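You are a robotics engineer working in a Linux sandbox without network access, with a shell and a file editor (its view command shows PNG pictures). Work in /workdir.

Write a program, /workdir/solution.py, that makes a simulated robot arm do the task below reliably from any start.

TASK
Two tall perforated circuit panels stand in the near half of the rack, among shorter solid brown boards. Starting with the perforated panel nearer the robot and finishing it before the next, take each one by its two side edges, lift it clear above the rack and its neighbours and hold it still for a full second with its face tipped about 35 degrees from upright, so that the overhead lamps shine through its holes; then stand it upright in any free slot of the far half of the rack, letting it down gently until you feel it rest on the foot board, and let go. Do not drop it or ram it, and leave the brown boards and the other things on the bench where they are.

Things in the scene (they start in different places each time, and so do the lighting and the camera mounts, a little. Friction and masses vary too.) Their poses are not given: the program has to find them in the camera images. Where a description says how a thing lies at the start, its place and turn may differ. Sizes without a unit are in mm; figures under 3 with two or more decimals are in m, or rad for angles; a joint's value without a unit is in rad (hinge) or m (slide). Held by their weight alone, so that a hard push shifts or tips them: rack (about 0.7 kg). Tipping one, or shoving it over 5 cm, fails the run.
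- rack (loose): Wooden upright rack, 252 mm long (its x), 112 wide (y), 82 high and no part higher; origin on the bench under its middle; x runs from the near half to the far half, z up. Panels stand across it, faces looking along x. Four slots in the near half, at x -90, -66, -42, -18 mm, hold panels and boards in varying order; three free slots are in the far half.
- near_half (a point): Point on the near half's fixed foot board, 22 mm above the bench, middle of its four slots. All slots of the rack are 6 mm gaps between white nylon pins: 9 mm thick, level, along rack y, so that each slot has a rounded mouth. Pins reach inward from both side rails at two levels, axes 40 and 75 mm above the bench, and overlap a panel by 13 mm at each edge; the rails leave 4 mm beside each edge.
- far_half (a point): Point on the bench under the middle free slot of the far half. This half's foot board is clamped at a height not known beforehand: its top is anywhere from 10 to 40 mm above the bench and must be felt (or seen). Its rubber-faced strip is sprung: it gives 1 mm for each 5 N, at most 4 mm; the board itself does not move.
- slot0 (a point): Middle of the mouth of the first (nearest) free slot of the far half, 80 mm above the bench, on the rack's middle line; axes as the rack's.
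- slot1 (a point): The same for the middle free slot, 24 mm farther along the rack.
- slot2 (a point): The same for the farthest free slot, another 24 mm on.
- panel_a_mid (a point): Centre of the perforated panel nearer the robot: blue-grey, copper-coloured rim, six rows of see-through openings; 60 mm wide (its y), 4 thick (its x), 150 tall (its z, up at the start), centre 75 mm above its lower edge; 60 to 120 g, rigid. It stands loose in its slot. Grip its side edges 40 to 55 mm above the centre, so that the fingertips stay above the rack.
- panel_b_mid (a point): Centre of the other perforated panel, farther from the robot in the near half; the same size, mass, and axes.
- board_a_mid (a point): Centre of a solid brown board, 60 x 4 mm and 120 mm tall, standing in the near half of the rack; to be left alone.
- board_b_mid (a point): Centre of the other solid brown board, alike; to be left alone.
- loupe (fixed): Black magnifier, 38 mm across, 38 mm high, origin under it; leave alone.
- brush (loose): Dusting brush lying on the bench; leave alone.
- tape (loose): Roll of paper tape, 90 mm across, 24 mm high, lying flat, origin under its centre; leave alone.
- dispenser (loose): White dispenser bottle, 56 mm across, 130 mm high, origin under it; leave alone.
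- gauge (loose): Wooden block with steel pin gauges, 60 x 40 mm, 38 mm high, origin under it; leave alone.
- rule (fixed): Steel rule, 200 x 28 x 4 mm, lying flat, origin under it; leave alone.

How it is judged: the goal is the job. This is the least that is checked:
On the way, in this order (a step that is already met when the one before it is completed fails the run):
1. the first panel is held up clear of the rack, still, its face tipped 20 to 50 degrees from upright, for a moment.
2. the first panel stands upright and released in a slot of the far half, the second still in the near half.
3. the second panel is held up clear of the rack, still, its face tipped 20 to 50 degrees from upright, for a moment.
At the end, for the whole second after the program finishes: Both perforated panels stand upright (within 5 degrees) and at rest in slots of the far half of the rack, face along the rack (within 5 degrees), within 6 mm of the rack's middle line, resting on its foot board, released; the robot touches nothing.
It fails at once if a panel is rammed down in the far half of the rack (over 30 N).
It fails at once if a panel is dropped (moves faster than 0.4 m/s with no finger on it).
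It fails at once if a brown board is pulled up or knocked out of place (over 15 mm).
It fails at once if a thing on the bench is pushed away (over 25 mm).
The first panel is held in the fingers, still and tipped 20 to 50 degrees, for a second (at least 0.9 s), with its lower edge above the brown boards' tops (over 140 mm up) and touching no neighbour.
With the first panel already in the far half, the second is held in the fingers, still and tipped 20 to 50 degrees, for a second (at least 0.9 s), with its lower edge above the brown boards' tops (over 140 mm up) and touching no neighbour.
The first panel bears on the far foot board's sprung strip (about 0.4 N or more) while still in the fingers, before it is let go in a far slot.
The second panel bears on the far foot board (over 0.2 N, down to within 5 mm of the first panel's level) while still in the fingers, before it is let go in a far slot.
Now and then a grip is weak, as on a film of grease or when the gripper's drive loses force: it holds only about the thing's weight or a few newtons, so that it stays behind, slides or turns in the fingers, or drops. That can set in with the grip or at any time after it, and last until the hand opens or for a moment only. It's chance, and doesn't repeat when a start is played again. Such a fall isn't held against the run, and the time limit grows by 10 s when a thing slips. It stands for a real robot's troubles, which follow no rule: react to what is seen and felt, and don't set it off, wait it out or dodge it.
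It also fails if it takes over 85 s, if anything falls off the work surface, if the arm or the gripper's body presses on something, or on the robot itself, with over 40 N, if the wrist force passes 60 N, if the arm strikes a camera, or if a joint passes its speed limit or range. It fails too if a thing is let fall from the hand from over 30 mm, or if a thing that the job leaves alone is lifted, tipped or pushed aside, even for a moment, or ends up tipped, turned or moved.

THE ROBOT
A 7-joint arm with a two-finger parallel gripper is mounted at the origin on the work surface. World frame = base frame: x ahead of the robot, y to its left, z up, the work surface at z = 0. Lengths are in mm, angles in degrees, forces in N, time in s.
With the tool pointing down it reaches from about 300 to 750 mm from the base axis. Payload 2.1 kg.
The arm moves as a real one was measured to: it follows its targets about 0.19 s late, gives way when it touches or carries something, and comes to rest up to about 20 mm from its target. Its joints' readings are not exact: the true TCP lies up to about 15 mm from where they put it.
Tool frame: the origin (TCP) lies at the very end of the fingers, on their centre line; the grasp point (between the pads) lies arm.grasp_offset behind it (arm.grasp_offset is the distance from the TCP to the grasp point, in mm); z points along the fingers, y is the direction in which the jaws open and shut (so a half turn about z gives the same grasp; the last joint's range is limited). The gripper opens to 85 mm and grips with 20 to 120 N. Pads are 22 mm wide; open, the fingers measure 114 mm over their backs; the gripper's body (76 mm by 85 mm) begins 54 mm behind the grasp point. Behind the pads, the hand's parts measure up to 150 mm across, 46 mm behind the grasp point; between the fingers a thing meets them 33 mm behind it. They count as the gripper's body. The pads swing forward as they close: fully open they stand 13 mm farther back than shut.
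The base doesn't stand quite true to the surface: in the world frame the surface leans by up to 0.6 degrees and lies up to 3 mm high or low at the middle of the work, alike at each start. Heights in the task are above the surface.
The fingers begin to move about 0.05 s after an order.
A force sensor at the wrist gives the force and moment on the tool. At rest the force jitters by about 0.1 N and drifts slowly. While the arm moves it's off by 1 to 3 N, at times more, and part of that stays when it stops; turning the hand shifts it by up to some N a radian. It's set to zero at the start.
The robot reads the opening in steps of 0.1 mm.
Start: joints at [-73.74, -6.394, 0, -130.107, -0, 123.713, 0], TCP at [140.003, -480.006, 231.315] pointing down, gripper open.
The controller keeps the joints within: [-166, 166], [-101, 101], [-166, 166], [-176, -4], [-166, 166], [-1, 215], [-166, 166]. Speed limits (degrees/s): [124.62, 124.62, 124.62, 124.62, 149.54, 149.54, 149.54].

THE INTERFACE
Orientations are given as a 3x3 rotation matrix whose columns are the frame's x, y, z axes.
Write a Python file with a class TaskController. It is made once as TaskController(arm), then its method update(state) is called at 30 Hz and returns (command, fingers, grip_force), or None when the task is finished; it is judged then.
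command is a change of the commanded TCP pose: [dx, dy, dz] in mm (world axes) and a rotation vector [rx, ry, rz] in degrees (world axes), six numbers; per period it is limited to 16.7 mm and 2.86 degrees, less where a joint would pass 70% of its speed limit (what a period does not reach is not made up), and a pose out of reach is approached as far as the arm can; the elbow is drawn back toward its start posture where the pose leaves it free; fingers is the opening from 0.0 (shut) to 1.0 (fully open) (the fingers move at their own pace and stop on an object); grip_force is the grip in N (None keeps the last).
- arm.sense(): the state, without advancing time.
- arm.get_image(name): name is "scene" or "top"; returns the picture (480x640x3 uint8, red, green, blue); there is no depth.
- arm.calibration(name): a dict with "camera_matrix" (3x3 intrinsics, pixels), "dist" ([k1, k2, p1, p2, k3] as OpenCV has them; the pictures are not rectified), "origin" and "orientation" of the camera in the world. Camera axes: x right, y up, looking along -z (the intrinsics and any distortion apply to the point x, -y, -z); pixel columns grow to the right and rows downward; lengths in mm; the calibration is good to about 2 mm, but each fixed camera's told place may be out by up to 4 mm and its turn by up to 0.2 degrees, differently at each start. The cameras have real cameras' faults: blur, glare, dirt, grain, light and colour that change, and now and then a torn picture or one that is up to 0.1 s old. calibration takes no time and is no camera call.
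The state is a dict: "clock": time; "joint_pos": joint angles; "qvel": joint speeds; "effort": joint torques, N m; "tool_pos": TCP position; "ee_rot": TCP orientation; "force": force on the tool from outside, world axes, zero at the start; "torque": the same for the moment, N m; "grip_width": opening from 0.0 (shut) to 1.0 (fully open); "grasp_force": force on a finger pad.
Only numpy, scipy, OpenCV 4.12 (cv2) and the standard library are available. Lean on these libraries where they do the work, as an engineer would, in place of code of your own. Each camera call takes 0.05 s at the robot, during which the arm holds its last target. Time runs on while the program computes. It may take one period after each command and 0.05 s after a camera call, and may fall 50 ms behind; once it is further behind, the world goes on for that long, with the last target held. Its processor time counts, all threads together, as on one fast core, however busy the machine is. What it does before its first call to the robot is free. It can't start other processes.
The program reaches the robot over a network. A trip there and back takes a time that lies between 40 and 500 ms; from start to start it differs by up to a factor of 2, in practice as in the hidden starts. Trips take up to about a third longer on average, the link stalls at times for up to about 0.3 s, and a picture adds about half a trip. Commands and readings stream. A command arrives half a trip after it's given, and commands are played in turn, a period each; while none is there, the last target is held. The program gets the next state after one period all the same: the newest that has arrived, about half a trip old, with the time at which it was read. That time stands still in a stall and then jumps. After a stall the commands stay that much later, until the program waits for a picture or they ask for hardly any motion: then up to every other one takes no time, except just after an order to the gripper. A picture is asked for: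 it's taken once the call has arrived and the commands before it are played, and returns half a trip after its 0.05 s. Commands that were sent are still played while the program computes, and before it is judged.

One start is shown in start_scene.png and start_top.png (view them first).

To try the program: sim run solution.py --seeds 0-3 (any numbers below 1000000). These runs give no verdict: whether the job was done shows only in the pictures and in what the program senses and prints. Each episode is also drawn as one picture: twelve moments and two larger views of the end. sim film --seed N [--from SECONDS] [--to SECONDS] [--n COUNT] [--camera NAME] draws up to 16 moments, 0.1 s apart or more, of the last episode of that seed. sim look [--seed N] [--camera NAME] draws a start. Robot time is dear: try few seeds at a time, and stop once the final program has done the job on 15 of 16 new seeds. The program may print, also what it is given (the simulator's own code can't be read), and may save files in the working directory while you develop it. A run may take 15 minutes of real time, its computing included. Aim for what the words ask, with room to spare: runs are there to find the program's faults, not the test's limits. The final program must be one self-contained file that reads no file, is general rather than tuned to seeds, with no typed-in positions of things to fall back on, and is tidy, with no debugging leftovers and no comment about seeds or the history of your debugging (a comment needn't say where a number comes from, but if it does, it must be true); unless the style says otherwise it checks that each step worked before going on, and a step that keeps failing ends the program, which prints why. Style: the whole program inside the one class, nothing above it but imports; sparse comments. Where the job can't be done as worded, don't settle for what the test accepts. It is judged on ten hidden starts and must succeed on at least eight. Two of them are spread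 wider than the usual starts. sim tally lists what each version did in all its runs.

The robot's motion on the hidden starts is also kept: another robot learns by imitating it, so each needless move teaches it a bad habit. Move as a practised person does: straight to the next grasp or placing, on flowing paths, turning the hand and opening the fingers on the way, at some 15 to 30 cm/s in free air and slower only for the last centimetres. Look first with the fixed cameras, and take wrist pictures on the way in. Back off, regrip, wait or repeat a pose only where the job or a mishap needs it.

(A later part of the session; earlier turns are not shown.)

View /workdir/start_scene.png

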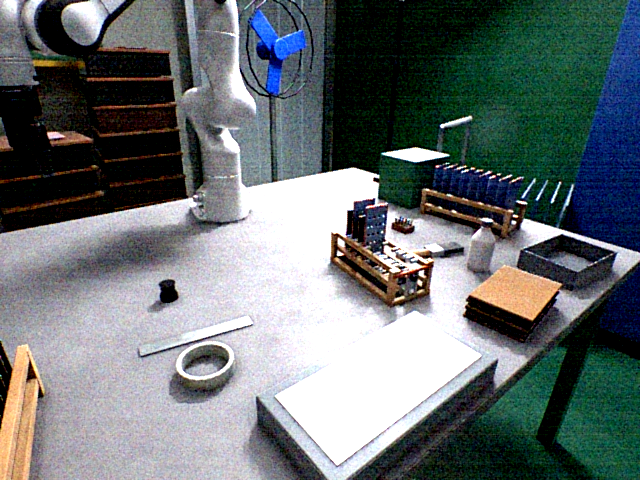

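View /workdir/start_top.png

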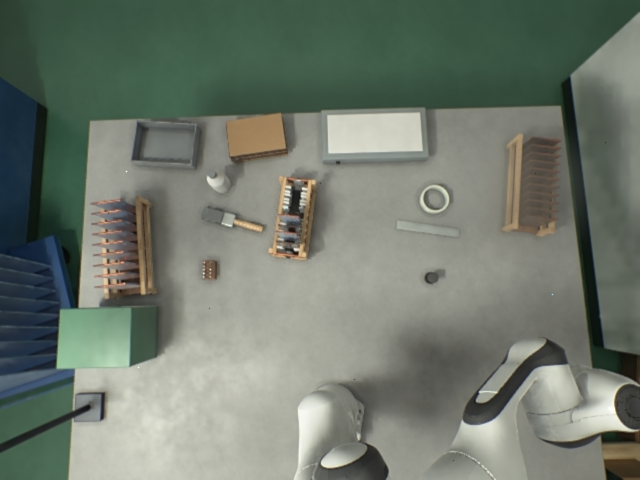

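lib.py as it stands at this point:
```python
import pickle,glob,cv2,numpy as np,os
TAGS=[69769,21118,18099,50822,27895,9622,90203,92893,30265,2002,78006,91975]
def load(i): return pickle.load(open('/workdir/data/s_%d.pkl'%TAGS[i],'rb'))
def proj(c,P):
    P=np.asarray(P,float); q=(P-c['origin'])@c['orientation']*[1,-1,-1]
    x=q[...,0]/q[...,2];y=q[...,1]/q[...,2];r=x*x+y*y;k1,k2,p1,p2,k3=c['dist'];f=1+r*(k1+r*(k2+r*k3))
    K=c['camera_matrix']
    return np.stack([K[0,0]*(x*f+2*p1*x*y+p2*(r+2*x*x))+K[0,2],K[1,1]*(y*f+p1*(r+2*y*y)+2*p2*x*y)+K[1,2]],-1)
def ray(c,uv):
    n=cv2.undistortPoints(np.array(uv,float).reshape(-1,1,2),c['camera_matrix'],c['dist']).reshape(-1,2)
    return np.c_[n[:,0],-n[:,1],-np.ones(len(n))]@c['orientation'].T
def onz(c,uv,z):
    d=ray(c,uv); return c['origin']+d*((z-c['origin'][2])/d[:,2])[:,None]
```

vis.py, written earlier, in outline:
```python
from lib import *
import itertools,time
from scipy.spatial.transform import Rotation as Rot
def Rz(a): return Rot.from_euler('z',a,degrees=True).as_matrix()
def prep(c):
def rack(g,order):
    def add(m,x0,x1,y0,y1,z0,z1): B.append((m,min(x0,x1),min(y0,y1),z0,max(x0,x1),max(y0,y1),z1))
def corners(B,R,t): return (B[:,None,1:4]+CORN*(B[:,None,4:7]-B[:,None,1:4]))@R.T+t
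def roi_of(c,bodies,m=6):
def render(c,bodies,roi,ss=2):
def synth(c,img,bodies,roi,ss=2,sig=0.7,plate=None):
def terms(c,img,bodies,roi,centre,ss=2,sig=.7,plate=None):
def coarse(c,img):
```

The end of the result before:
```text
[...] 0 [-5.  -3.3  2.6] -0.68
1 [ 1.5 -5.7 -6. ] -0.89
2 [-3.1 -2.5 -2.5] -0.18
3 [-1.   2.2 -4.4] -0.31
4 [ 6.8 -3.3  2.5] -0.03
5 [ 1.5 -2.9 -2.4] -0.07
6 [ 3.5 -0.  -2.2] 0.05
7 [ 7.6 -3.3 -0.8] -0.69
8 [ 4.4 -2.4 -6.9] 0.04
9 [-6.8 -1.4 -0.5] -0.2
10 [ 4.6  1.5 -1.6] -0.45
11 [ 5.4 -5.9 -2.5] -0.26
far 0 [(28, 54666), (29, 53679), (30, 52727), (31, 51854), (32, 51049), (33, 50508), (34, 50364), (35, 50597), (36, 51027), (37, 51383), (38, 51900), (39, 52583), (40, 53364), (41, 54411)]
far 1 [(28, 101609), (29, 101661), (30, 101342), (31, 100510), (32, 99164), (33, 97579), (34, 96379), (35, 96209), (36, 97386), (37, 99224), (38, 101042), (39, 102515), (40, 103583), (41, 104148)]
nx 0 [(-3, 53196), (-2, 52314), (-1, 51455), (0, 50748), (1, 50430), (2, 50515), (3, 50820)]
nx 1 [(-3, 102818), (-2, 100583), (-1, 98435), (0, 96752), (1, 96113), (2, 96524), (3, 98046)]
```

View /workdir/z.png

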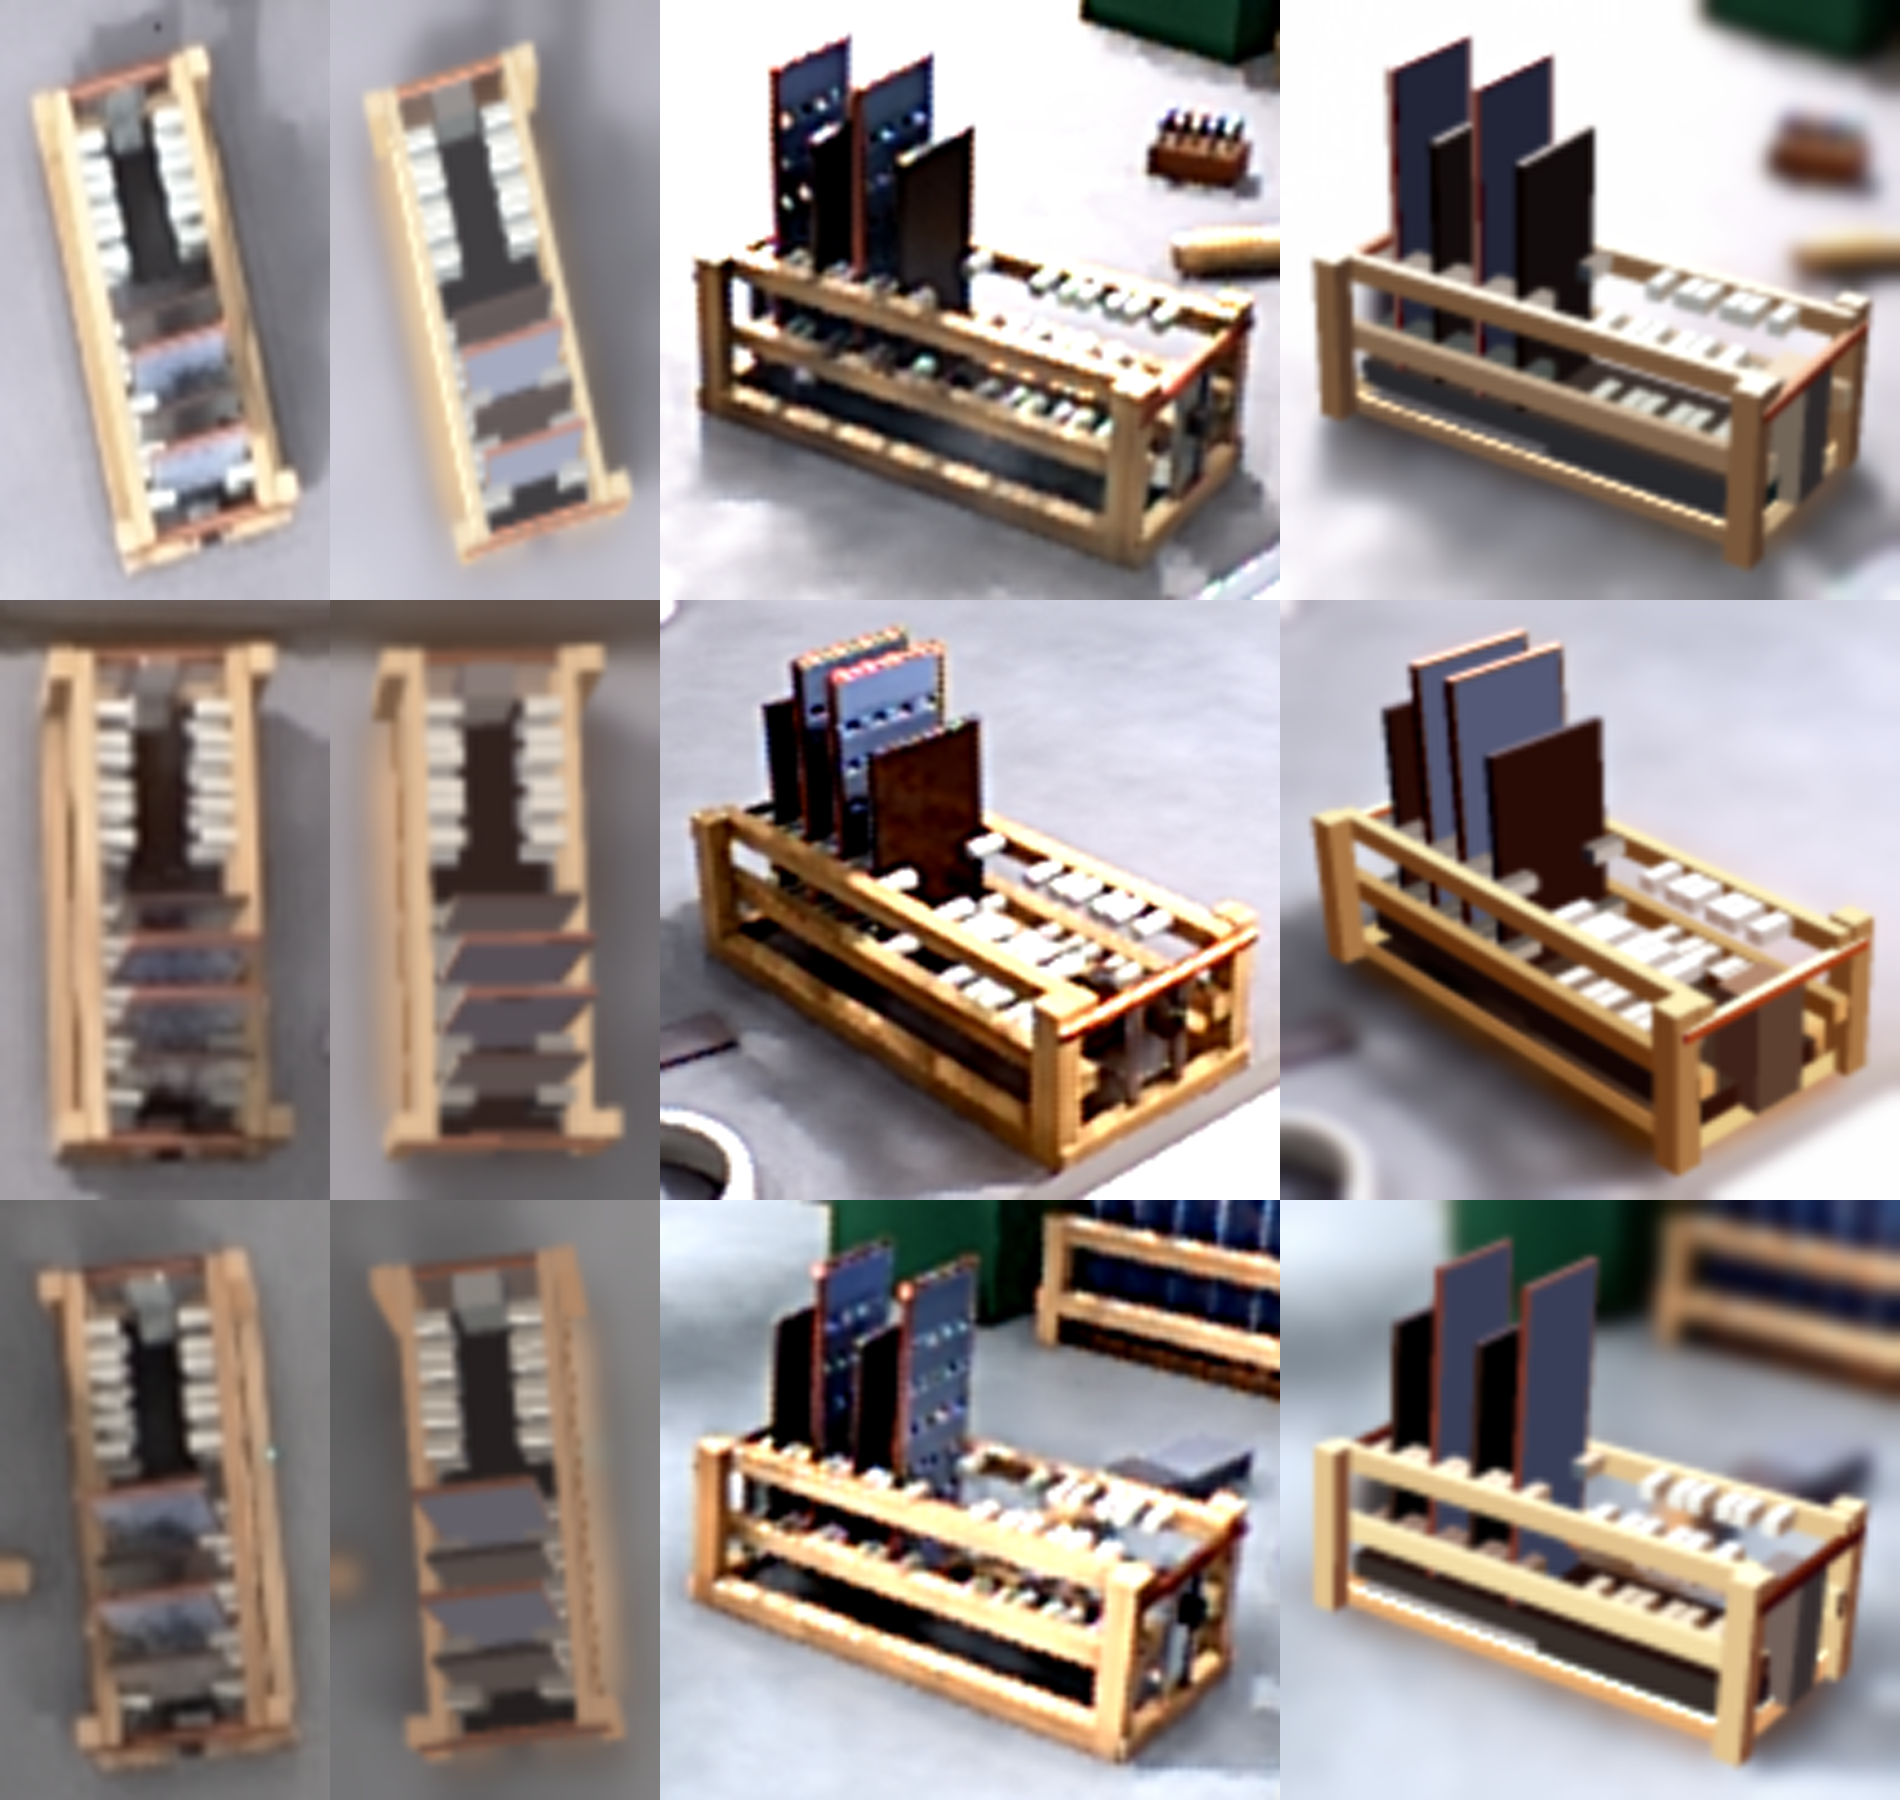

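```bash
cd /workdir; python3 - <<'E'
import re
s=open('vis.py').read()
s=re.sub(r"G=dict\(.*\n","G=dict(px0=106,px1=120,py0=42,py1=56,pz=82,ry0=34,ry1=42,rx=120,rz0=69,rz1=81,mz0=34,mz1=46,by0=42,by1=54,bz=10,ex0=108,ex1=119,ez=10,cx=120,cz=72,cr=2.5,cy=52,far=34,pr=4.0,piny=16.5,foot=22,fy=32,clx0=98,clx1=121,cly=12,clz=68)\n",s)
open('vis.py','w').write(s)
E
cat lib.py > probe1.py; grep -v "^from lib" vis.py >> probe1.py; cat >> probe1.py <<'E'
class TaskController:
    def __init__(s,arm):
        s.arm=arm;s.cal={n:arm.calibration(n) for n in('scene','top')};s.C={n:prep(dict(s.cal[n])) for n in s.cal}
        s.log=[];s.shots=[];s.st=arm.sense();s.p=s.st['tool_pos'].copy();s.R=s.st['ee_rot'].copy();s.f=1.;s.g=s.run()
    def shot(s,name):
        ims={n:s.arm.get_image(n) for n in s.C}; s.shots.append((name,ims,s.arm.sense())); return ims
    def step(s,p,R):
        c=np.r_[p-s.p,Rot.from_matrix(R@s.R.T).as_rotvec(degrees=True)];s.p=p.copy();s.R=R.copy();return c,s.f,40
    def move(s,p,R,T):
        p0=s.p;R0=s.R;rv=Rot.from_matrix(R@R0.T).as_rotvec();n=int(T*30)
        for k in range(1,n+1):
            u=k/n;u=u**3*(10-15*u+6*u*u);yield s.step(p0+(np.array(p)-p0)*u,Rot.from_rotvec(rv*u).as_matrix()@R0)
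    def wait(s,T):
        for k in range(int(T*30)): yield s.step(s.p,s.R)
    def run(s):
        ims=s.shot('start');b=coarse(s.C['top'],ims['top'])
        t,R,*_=fit(s.C['top'],ims['top'],rack(G,(0,2)),np.array([b[1],b[2],0]),Rz(b[3]),[10,10,.01,.01,.01,5])
        D=R@np.diag([1,-1,-1.])
        for name,p,T in(('hi',[-66,0,260],3),('lo',[-66,0,205],1),('far',[58,0,205],1.2)):
            yield from s.move(t+R@p,D,T);yield from s.wait(1.2);s.shot(name)
        for k in range(8):
            yield from s.move(s.p+R@[2*(1 if k<4 else -1),0,0],D,.1);yield from s.wait(.4)
        for k in range(8):
            yield from s.move(s.p+R@[0,2*(1 if k<4 else -1),0],D,.1);yield from s.wait(.4)
        yield from s.move([690,-250,190],Rz(35)@np.diag([1,-1,-1.]),2);yield from s.wait(1);s.shot('m1')
        yield from s.move([690,-250,190],Rz(-40)@np.diag([1,-1,-1.]),2);yield from s.wait(1);s.shot('m2')
        s.f=60/85;yield from s.move([690,-250,190],Rz(0)@np.diag([1,-1,-1.]),1.5);yield from s.wait(1);s.shot('m3')
        pickle.dump(dict(cal=s.cal,log=s.log,shots=s.shots),open('/workdir/data/p_%d.pkl'%(abs(s.cal['top']['origin'][0]*1e4)%100000),'wb'))
    def update(s,st):
        s.st=st;r=next(s.g,None);s.log.append(dict(st,p=s.p,R=s.R,f=s.f));return r
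E
sim run probe1.py --seeds 3; sim run probe1.py --seeds 8; ls pics data/p_*
```

```text
seed 3: ran (30.09 s, 0.12 s of it while the program computed)
  peaks (forces smoothed over 0.04 s; joint_speed as a share of its limit): {'wrist_N': 0.91, 'joint_speed': 0.44}
seed 3 drawn, picture: /workdir/pics/film_13_3.png
1 run
seed 8: ran (29.6 s, 0.11 s of it while the program computed)
  peaks (forces smoothed over 0.04 s; joint_speed as a share of its limit): {'wrist_N': 1.28, 'joint_speed': 0.45}
seed 8 drawn, picture: /workdir/pics/film_14_8.png
1 run
data/p_30265.pkl
data/p_50822.pkl

pics:
film_13_3.png
film_14_8.png
```

```bash
cd /workdir; cat > plot.py <<'E'
import cv2,numpy as np
def plot(panels,t,fn='pl.png',W=1800,H=220):
    out=[]
    for name,Y in panels:
        Y=np.array(Y,float).reshape(len(t),-1);im=np.full((H,W,3),255,np.uint8);lo,hi=np.nanmin(Y),np.nanmax(Y);hi+=1e-6
        X=(60+(np.array(t)-t[0])/(t[-1]-t[0])*(W-70))
        for v in np.linspace(lo,hi,5):
            y=int(H-15-(v-lo)/(hi-lo)*(H-30));cv2.line(im,(60,y),(W,y),(225,)*3);cv2.putText(im,'%.2f'%v,(0,y+4),0,.4,(0,0,0))
        for s in range(int(t[0])+1,int(t[-1])+1):
            x=int(60+(s-t[0])/(t[-1]-t[0])*(W-70));cv2.line(im,(x,0),(x,H),(235,)*3);cv2.putText(im,str(s),(x,H-2),0,.35,(0,0,0))
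        for k in range(Y.shape[1]):
            cv2.polylines(im,[np.c_[X,H-15-(Y[:,k]-lo)/(hi-lo)*(H-30)].astype(np.int32)],False,[(0,0,255),(0,160,0),(255,0,0),(0,0,0),(200,0,200),(0,180,200),(200,180,0)][k],1,cv2.LINE_AA)
        cv2.putText(im,name,(70,12),0,.5,(0,0,0));out.append(im)
    cv2.imwrite(fn,np.vstack(out))
E
python3 -c "
from vis import *;from plot import plot
d=pickle.load(open('data/p_50822.pkl','rb'));L=d['log'];A=lambda k:np.array([l[k] for l in L])
t=A('clock');plot([('pos',A('tool_pos')),('err',np.clip(A('tool_pos')-A('p'),-15,15)),('rot err',np.clip(Rot.from_matrix(A('ee_rot')@A('R').transpose(0,2,1)).as_rotvec(degrees=True),-3,3)),('F',A('force')),('T',A('torque')),('w',A('grip_width'))],t)
rows=[]
for f in('50822','30265'):
  d=pickle.load(open('data/p_%s.pkl'%f,'rb'))
  for n in('scene','top'):
    r=[]
    for name,ims,st in d['shots'][1:4]:
      c=d['cal'][n];u,v=proj(c,st['tool_pos']).astype(int);im=ims[n][:,:,::-1]
      x0=u-75;y0=max(v-70,0);cr=cv2.resize(im[y0:y0+120,x0:x0+150],None,fx=4,fy=4,interpolation=cv2.INTER_CUBIC)
      for dy in(-42.5,0,42.5):
        q=(proj(c,st['tool_pos']+st['ee_rot']@[0,dy,-13])-(x0,y0)+.5)*4;cv2.circle(cr,tuple(q.astype(int)),3,(0,0,255),-1)
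      r.append(cr)
    rows.append(np.hstack(r))
cv2.imwrite('z.png',np.vstack(rows))
"
```

View /workdir/pl.png

View /workdir/z.png

View /workdir/pics/film_13_3.png

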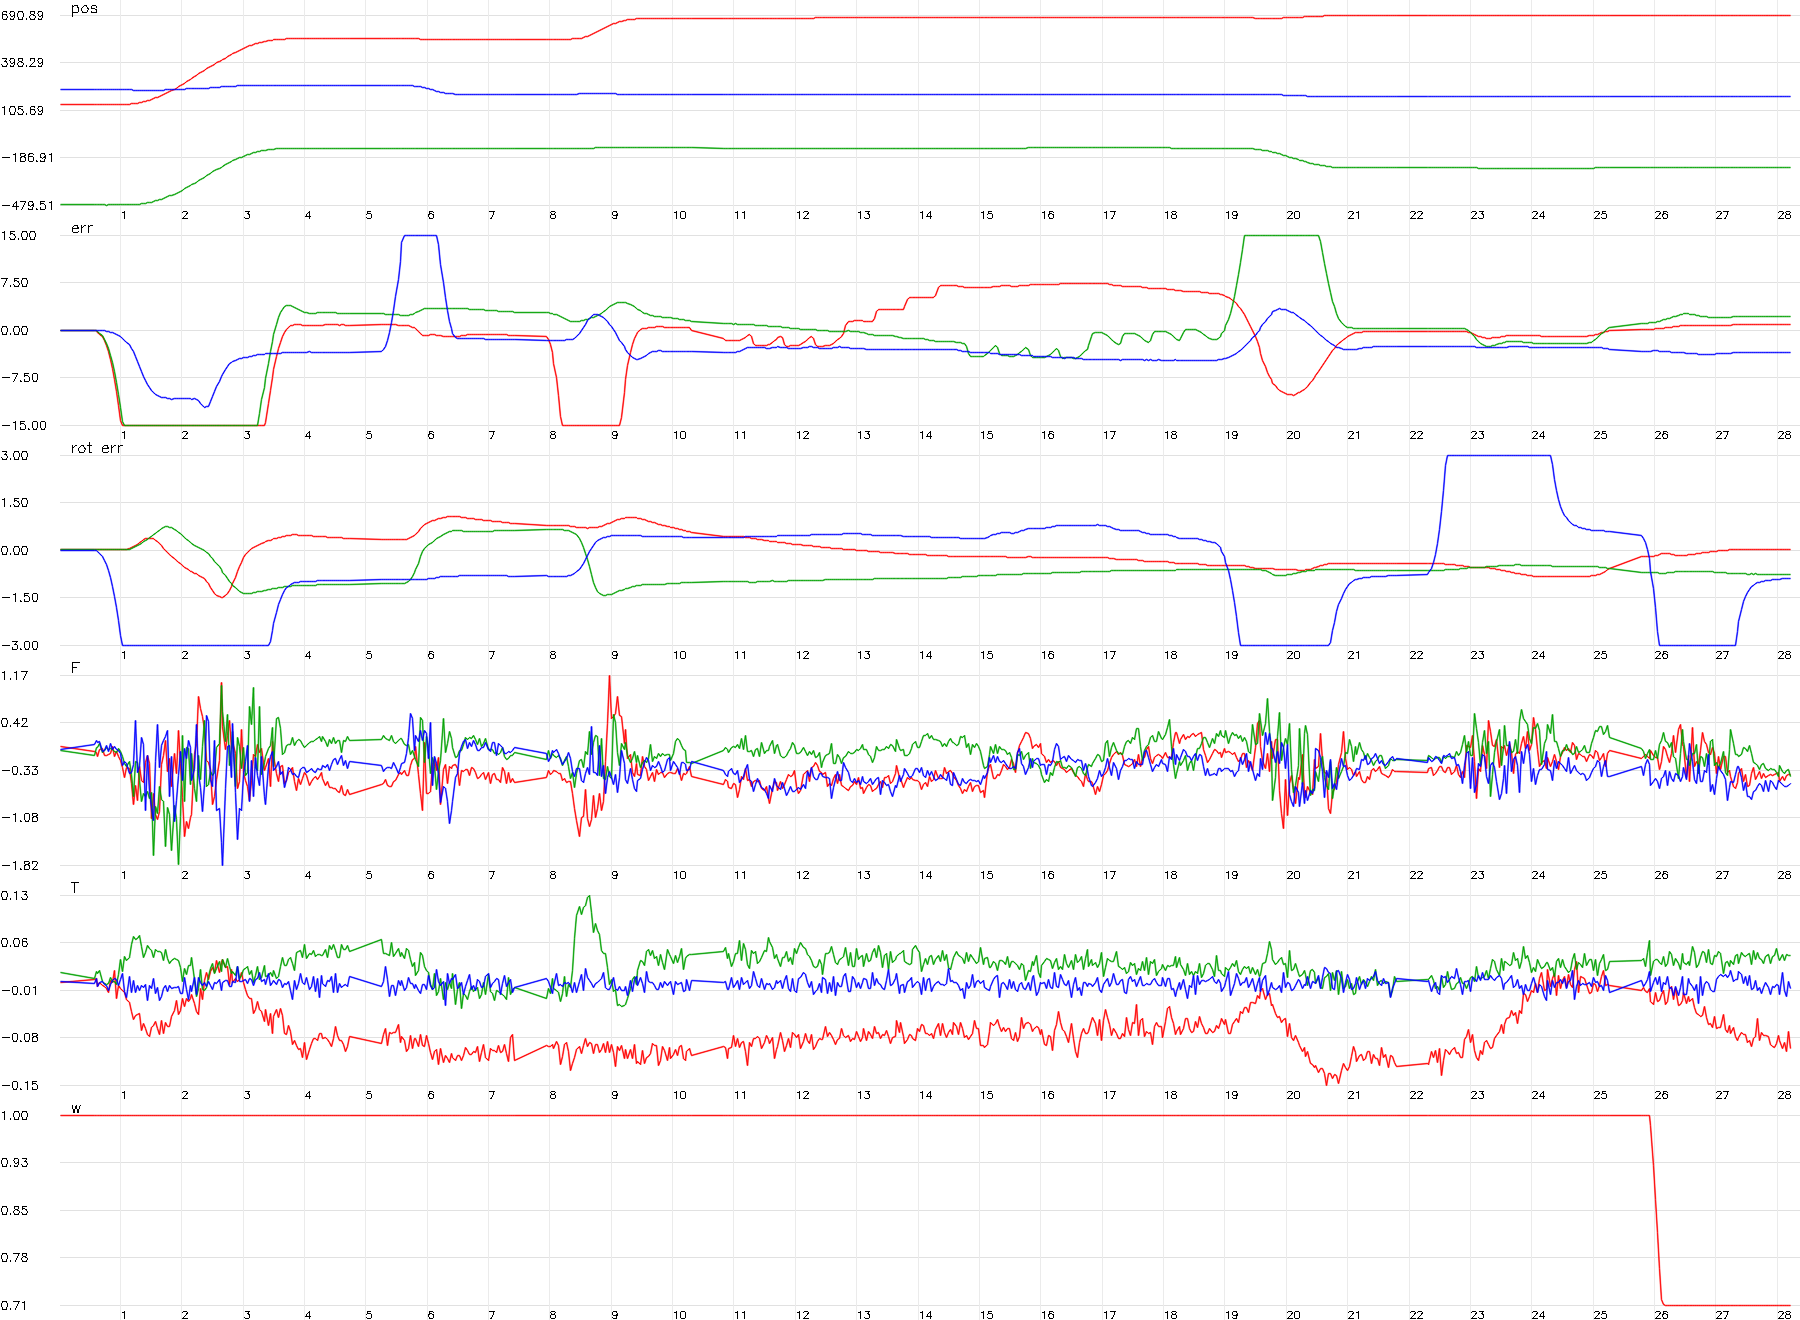

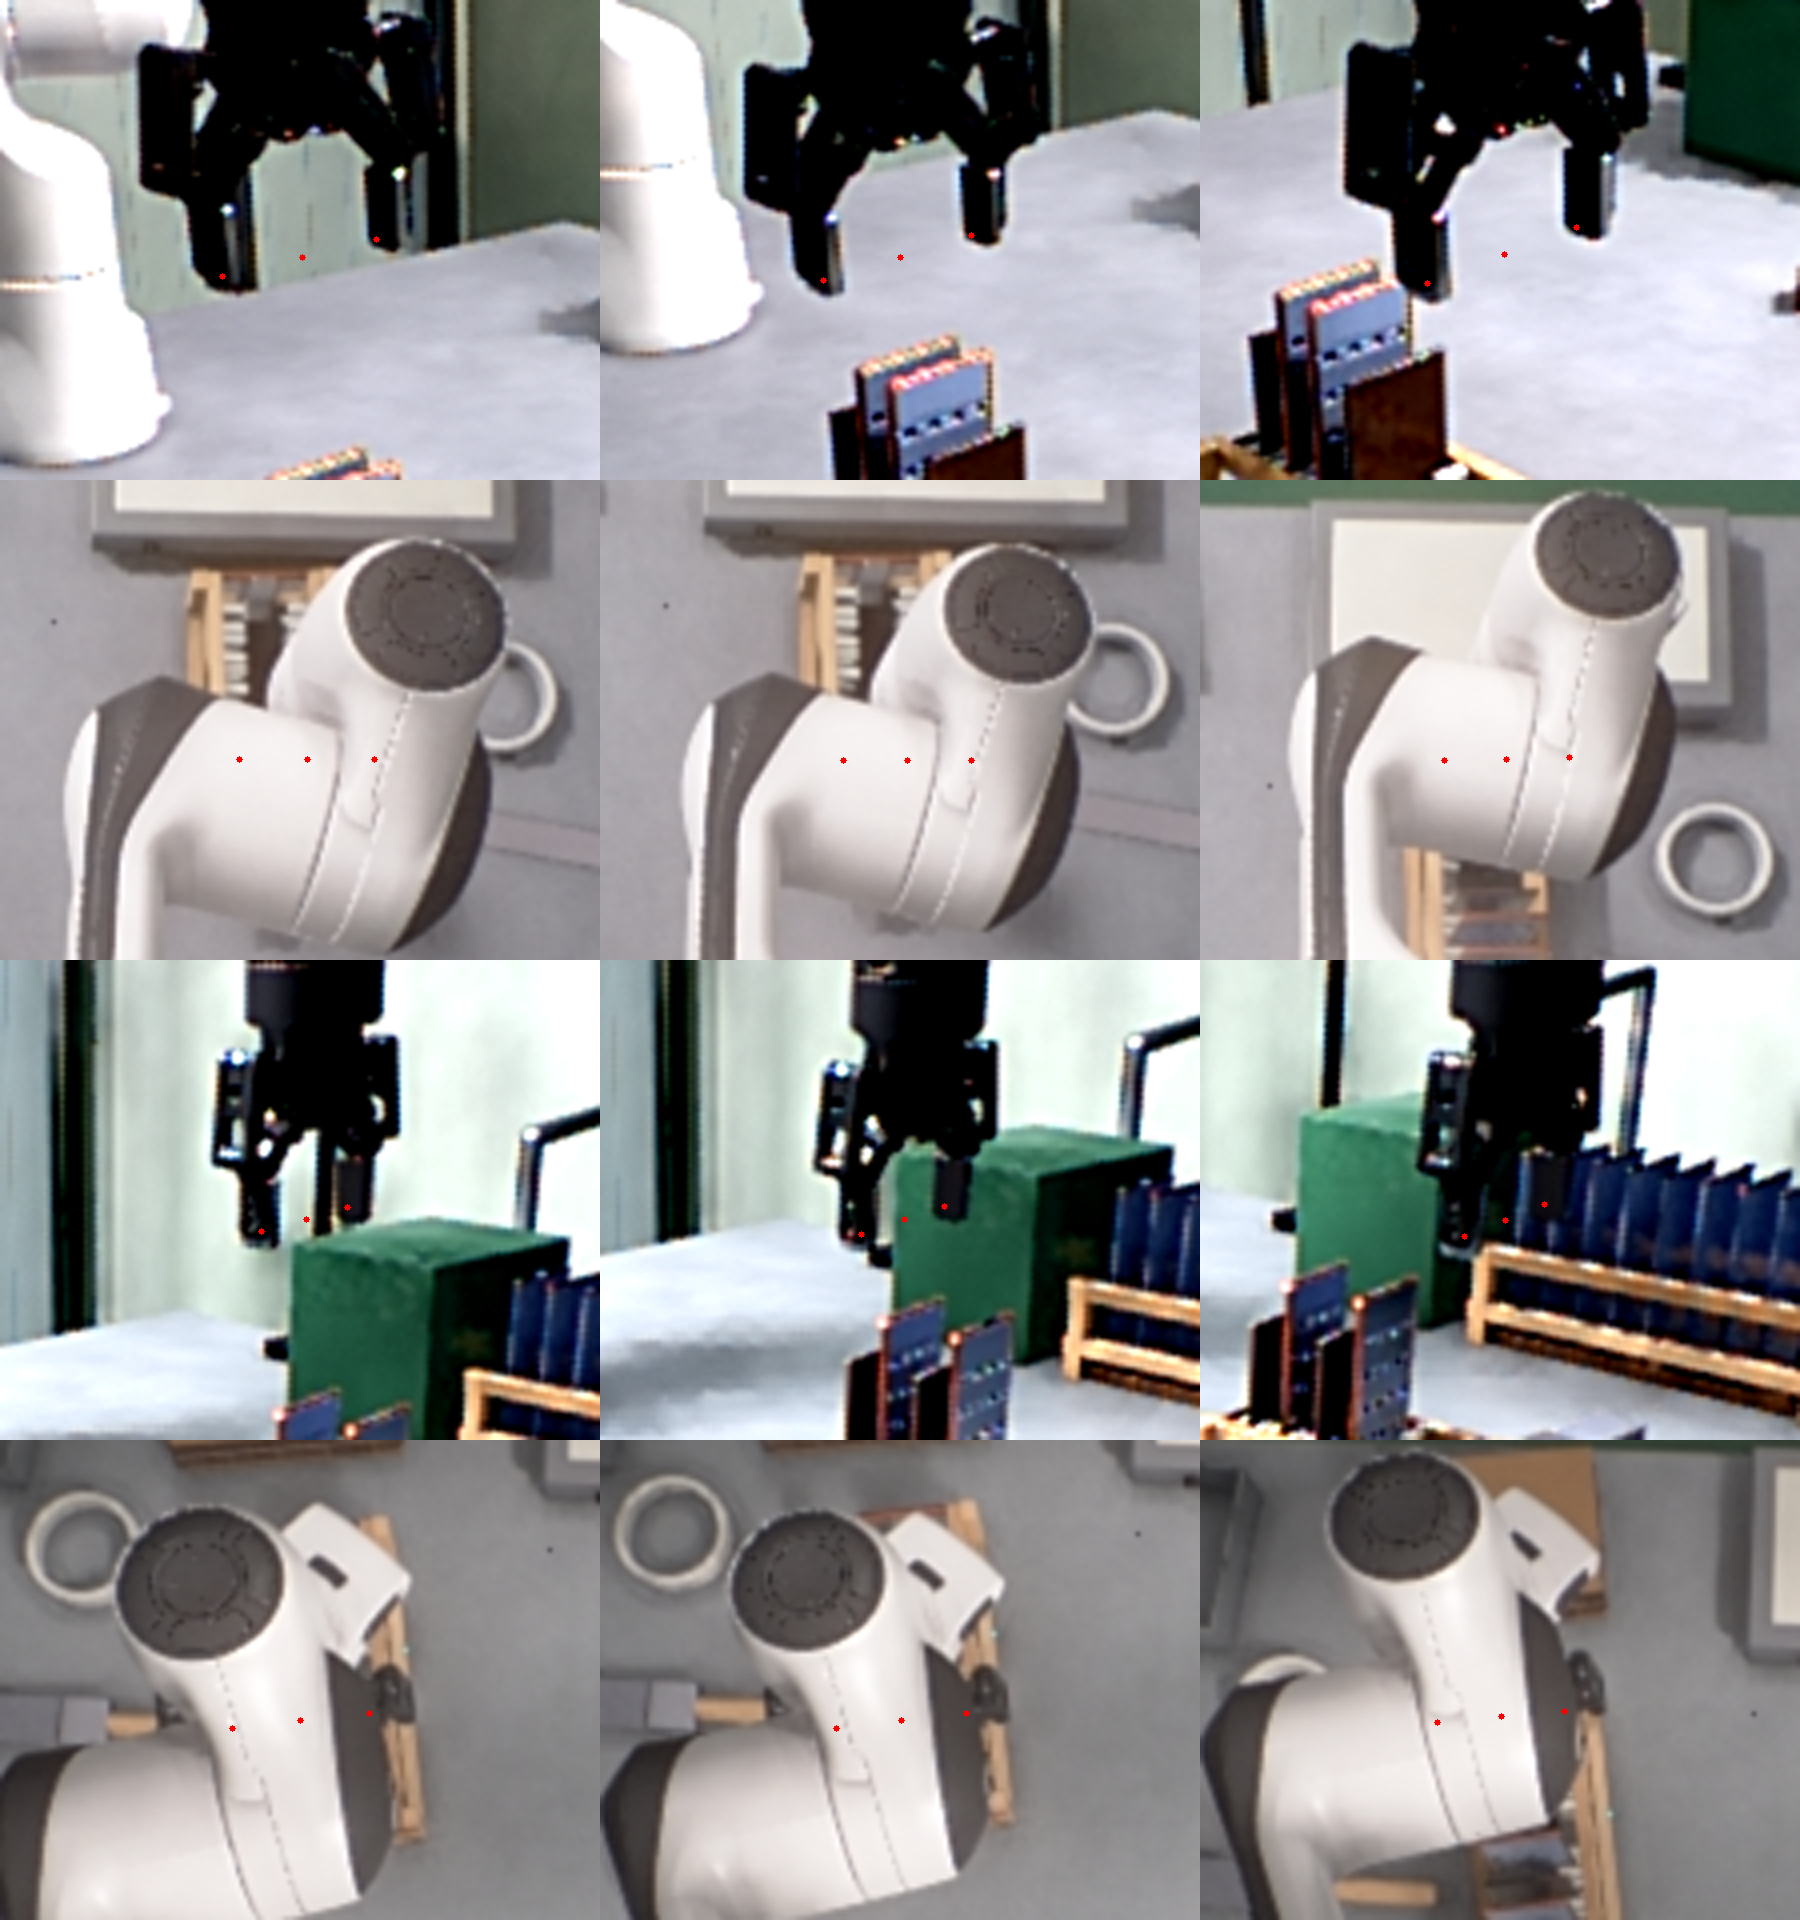

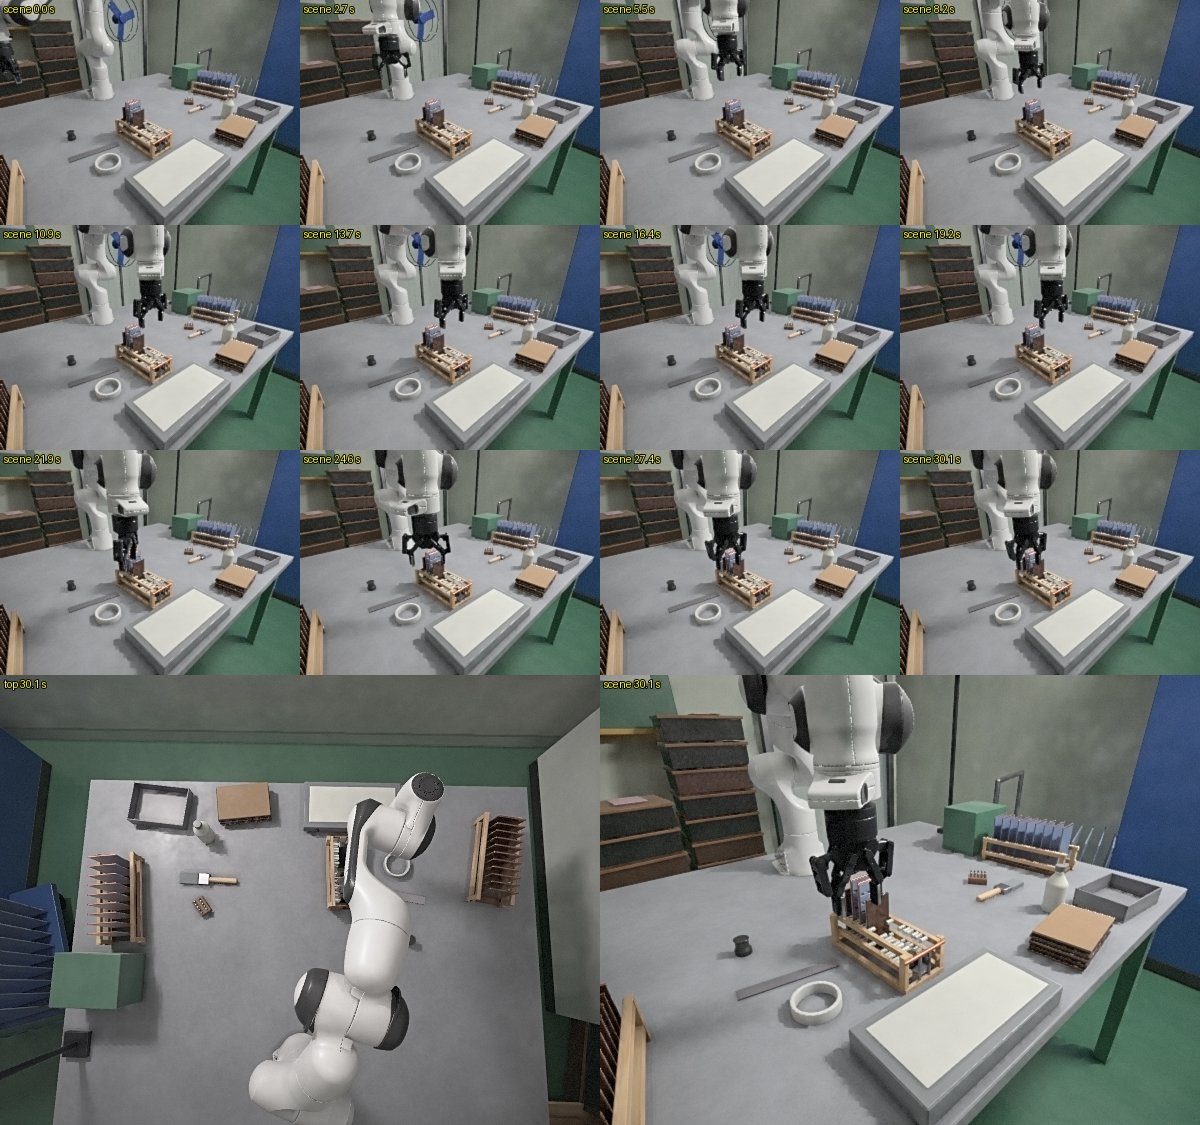

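```bash
cd /workdir; cat > kin.py <<'E'
import numpy as np
from scipy.spatial.transform import Rotation as Rot
DH=[(0,333,0),(0,0,-90),(0,316,90),(82.5,0,90),(-82.5,384,-90),(0,0,90),(88,0,90)]
def chain(q):
    T=np.eye(4);F=[]
    for (a,d,al),th in zip(DH,np.radians(q)):
        ca,sa,c,s=np.cos(np.radians(al)),np.sin(np.radians(al)),np.cos(th),np.sin(th)
        T=T@np.array([[c,-s,0,a],[s*ca,c*ca,-sa,-sa*d],[s*sa,c*sa,ca,ca*d],[0,0,0,1]]);F.append(T)
    return np.array(F)
def jac(q,p):
    F=chain(q);z=F[:,:3,2];return np.vstack([np.cross(z,p-F[:,:3,3]).T*np.pi/180,z.T])
E
cat > t3.py <<'E'
from vis import *;from kin import *;from plot import plot
q0=np.array([-73.74,-6.394,0,-130.107,0,123.713,0]);T=chain(q0)[-1];print(T.round(3))
for f in('50822','30265'):
  d=pickle.load(open('data/p_%s.pkl'%f,'rb'));L=d['log'];A=lambda k:np.array([l[k] for l in L])
  for l in L[::200]:
    T=chain(l['joint_pos'])[-1];print(((l['tool_pos']-T[:3,3])@T[:3,:3]).round(2),Rot.from_matrix(T[:3,:3].T@l['ee_rot']).as_rotvec(degrees=True).round(2))
  t=A('clock');Q=A('joint_pos');print(np.unique(np.diff(t).round(3),return_counts=True))
  dp=np.array([140.003,-480.006,231.315])-L[0]['p'];R0=chain(q0)[-1][:3,:3]
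  E=[]
  for l in L:
    e=np.r_[l['p']+dp-l['tool_pos'],Rot.from_matrix(l['R']@L[0]['R'].T@R0@l['ee_rot'].T).as_rotvec(degrees=True)]
    E.append(np.linalg.pinv(jac(l['joint_pos'],l['tool_pos']))@e)
  E=np.clip(E,-1.5,1.5)
  plot([('q1357',Q[:,[0,2,4,6]]),('q246',Q[:,[1,3,5]]-Q[0,[1,3,5]]),('e1357',E[:,[0,2,4,6]]),('e246',E[:,[1,3,5]]),('v1357',np.clip(A('qvel')[:,[0,2,4,6]],-3,3)),('eff',A('effort')[:,[0,2,4,6]])],t,'pl%s.png'%f)
E
python3 t3.py
```

View /workdir/pl50822.png

```text
[[ 2.80000e-01 -9.60000e-01 -0.00000e+00  1.40000e+02]
 [-9.60000e-01 -2.80000e-01  0.00000e+00 -4.80008e+02]
 [ 0.00000e+00  0.00000e+00 -1.00000e+00  5.11715e+02]
 [ 0.00000e+00  0.00000e+00  0.00000e+00  1.00000e+00]]
[  0.   -0.  280.4] [ 0.  0. -0.]
[  0.   -0.  280.4] [ 0.  0. -0.]
[  0.   -0.  280.4] [0. 0. 0.]
[  0.   -0.  280.4] [0. 0. 0.]
(array([0.025, 0.033, 0.042, 0.508, 0.517, 0.525, 0.558]), array([113, 529, 110,   1,   2,   2,   1]))
[  0.   -0.  280.4] [ 0.  0. -0.]
[  0.   -0.  280.4] [0. 0. 0.]
[ -0.   -0.  280.4] [ 0. -0.  0.]
[  0.   -0.  280.4] [0. 0. 0.]
(array([0.033, 0.442, 0.45 , 0.492]), array([752,   1,   4,   1]))
```

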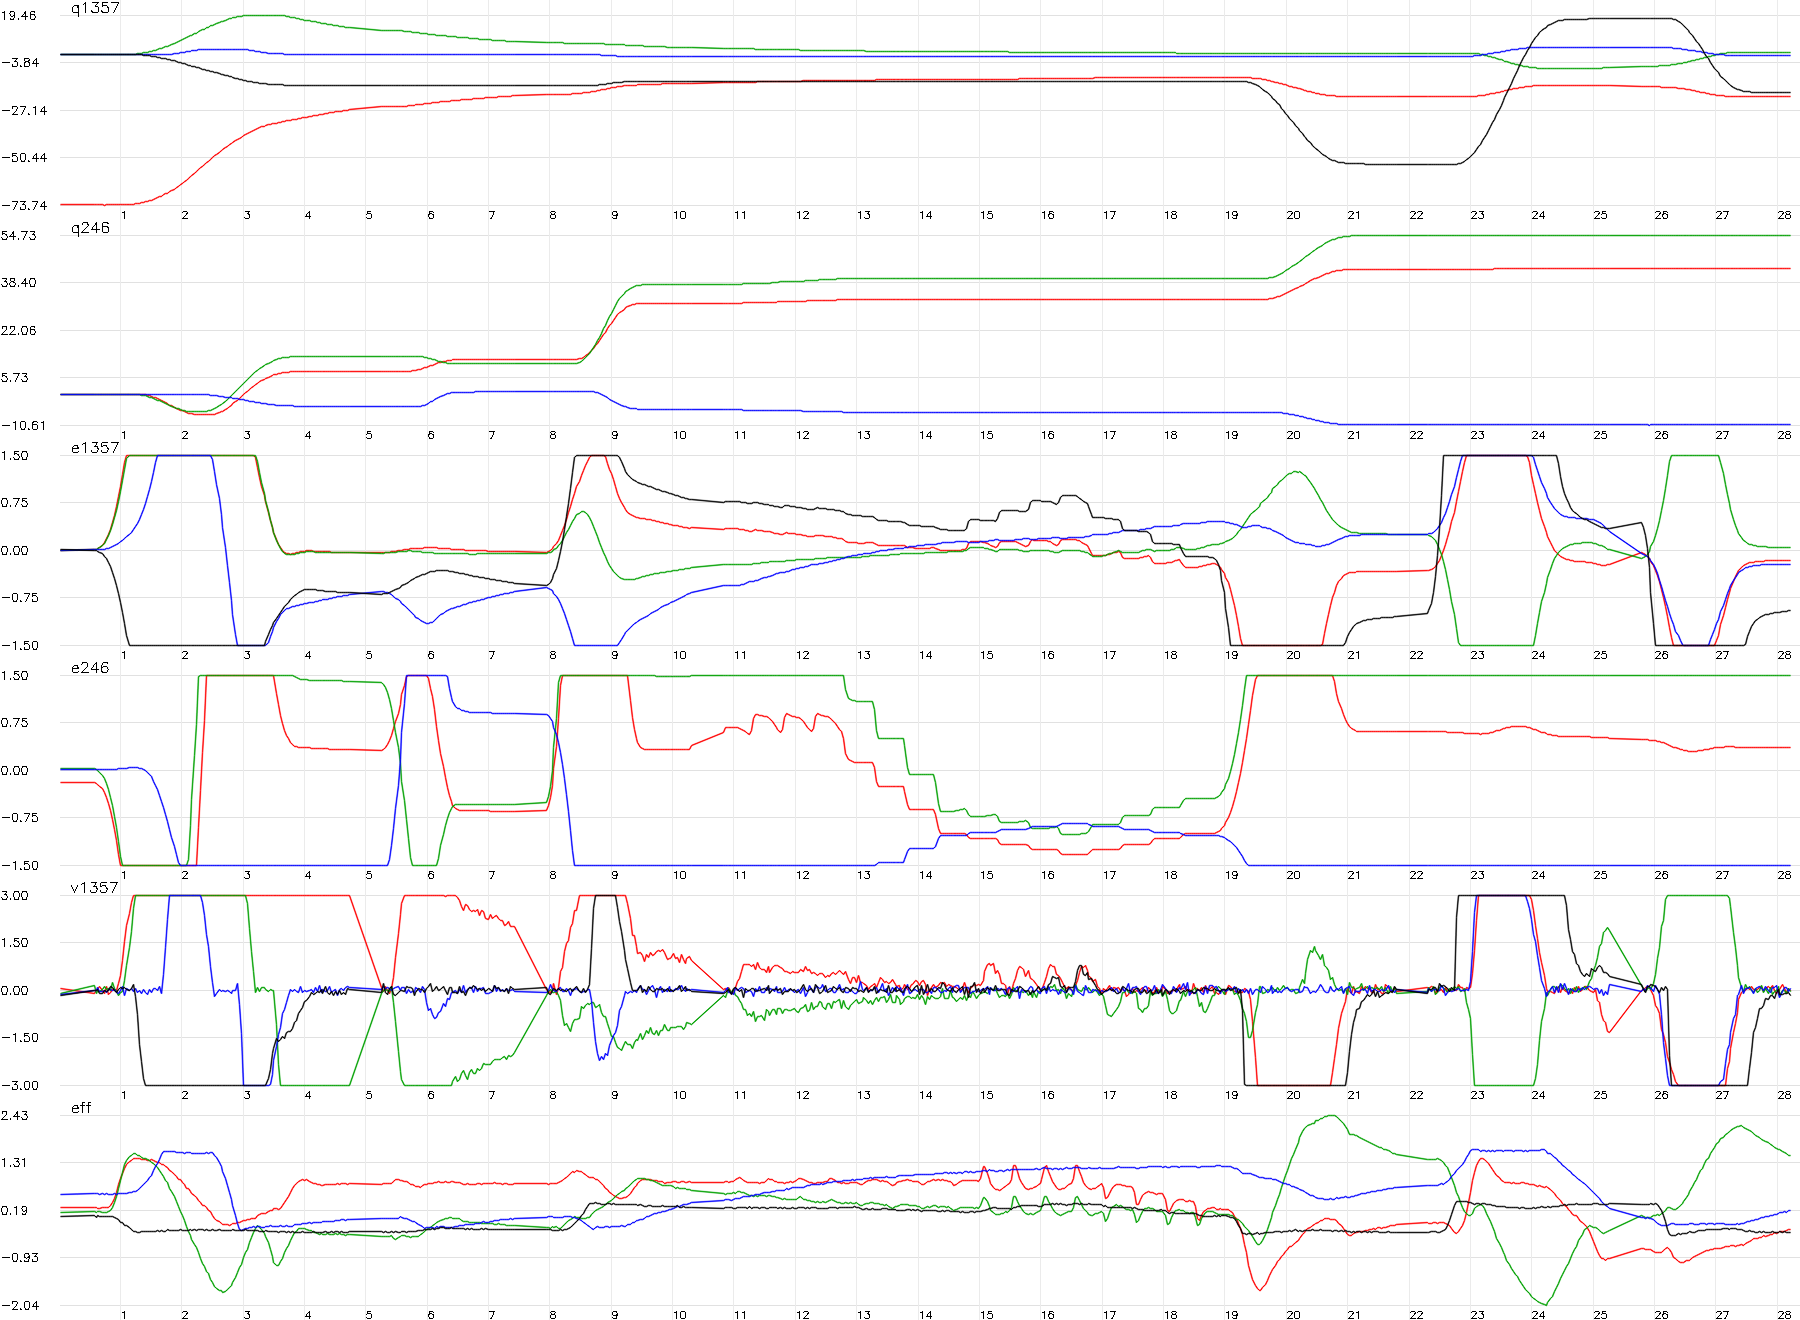

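```bash
cd /workdir; cat > t4.py <<'E'
from vis import *;from kin import *;from plot import plot
from scipy.optimize import least_squares
q0=np.array([-73.74,-6.394,0,-130.107,0,123.713,0]);R0=chain(q0)[-1][:3,:3]
def fk(q):
    T=chain(q)[-1];return T[:3,3]+280.4*T[:3,2],T[:3,:3]
def qcmd(L,k,Wn):
    q=q0.copy();out=[];dp=fk(q0)[0]-L[0]['p']
    for l in L:
        for it in range(2):
            p,R=fk(q);J=jac(q,p);Ji=np.linalg.pinv(J)
            q=q+Ji@np.r_[l['p']+dp-p,Rot.from_matrix(l['R']@L[0]['R'].T@R0@R.T).as_rotvec(degrees=True)]
            if it==0:q=q+(np.eye(7)-Ji@J)@(k*Wn*(q0-q))
        out.append(q)
    return np.array(out)
if __name__=='__main__':
  d=pickle.load(open('data/p_50822.pkl','rb'));L=d['log'];A=lambda k:np.array([l[k] for l in L]);t=A('clock');Q=A('joint_pos')
  for Wn in([0,0,1,0,0,0,0],[0,1,1,1,1,1,0],[0,1,1,1,1,1,1]):
   for k in(.01,.02,.03,.033,.04):
    C=qcmd(L,k,np.array(Wn));print(Wn,k,np.round([(C-Q)[np.searchsorted(t,s),2] for s in(4.5,7,10,14,18,21.5,24.9,28)],2))
  for a,b in((12.7,14.6),(16.6,18.7)):
    i,j=np.searchsorted(t,(a,b));E=A('effort');J=jac(Q[i],L[i]['tool_pos']);dx=np.r_[L[j]['p']-L[i]['p']-L[j]['tool_pos']+L[i]['tool_pos'],0,0,0]
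    dq=np.radians(np.linalg.pinv(J)@dx);Jm=J*np.r_[[.18/np.pi]*3,1,1,1][:,None]
    print((Q[j]-Q[i]).round(2),(E[j-2:j+2].mean(0)-E[i-2:i+2].mean(0)).round(2),((np.diag([40,30,50,25,35,25,10])+Jm.T@np.diag([750]*3+[15]*3)@Jm)@dq).round(2))
E
python3 t4.py
```

```text
[0, 0, 1, 0, 0, 0, 0] 0.01 [ 5.69  7.42  6.66  4.52  2.42  3.19 -0.03 -0.71]
[0, 0, 1, 0, 0, 0, 0] 0.02 [-0.5   0.19  0.33 -0.18 -0.53  0.99  0.2  -0.18]
[0, 0, 1, 0, 0, 0, 0] 0.03 [-4.73 -3.47 -1.96 -1.21 -0.9   0.5   1.39  0.33]
[0, 0, 1, 0, 0, 0, 0] 0.033 [-5.72 -4.16 -2.31 -1.32 -0.92  0.4   1.73  0.4 ]
[0, 0, 1, 0, 0, 0, 0] 0.04 [-7.64 -5.32 -2.82 -1.45 -0.95  0.21  2.46  0.44]
[0, 1, 1, 1, 1, 1, 0] 0.01 [ 5.51  7.19  5.44  2.54  0.77  1.62  0.31 -0.14]
[0, 1, 1, 1, 1, 1, 0] 0.02 [-0.72 -0.03 -0.52 -0.9  -0.83  0.37  2.25  0.47]
[0, 1, 1, 1, 1, 1, 0] 0.03 [-4.95 -3.62 -2.44 -1.42 -0.93 -0.04  3.81  0.25]
[0, 1, 1, 1, 1, 1, 0] 0.033 [-5.93 -4.3  -2.71 -1.46 -0.94 -0.13  4.16  0.13]
[0, 1, 1, 1, 1, 1, 0] 0.04 [-7.83 -5.42 -3.09 -1.51 -0.94 -0.29  4.83 -0.14]
[0, 1, 1, 1, 1, 1, 1] 0.01 [5.32 7.32 6.21 4.06 2.72 6.32 2.79 1.68]
[0, 1, 1, 1, 1, 1, 1] 0.02 [-0.94  0.31  0.89  1.26  1.49  6.83  3.27  1.98]
[0, 1, 1, 1, 1, 1, 1] 0.03 [-5.12 -3.09 -0.63  0.92  1.42  7.38  3.41  2.03]
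[0, 1, 1, 1, 1, 1, 1] 0.033 [-6.08 -3.71 -0.82  0.9   1.42  7.49  3.42  2.04]
[0, 1, 1, 1, 1, 1, 1] 0.04 [-7.93 -4.72 -1.05  0.88  1.41  7.7   3.43  2.05]
[ 0.4   0.16 -0.57  0.2  -0.   -0.05 -0.  ] [-0.04 -1.15 -0.17 -1.45  0.21  0.05 -0.09] [ 0.03 -0.25  0.06 -3.32  0.05 -1.37 -0.  ]
[ 0.15  0.   -0.59 -0.03  0.    0.    0.12] [-0.93  0.14 -0.31  0.44  0.03  0.01 -0.29] [-1.5  -0.15 -1.41  0.93 -0.4   0.32 -0.04]
```

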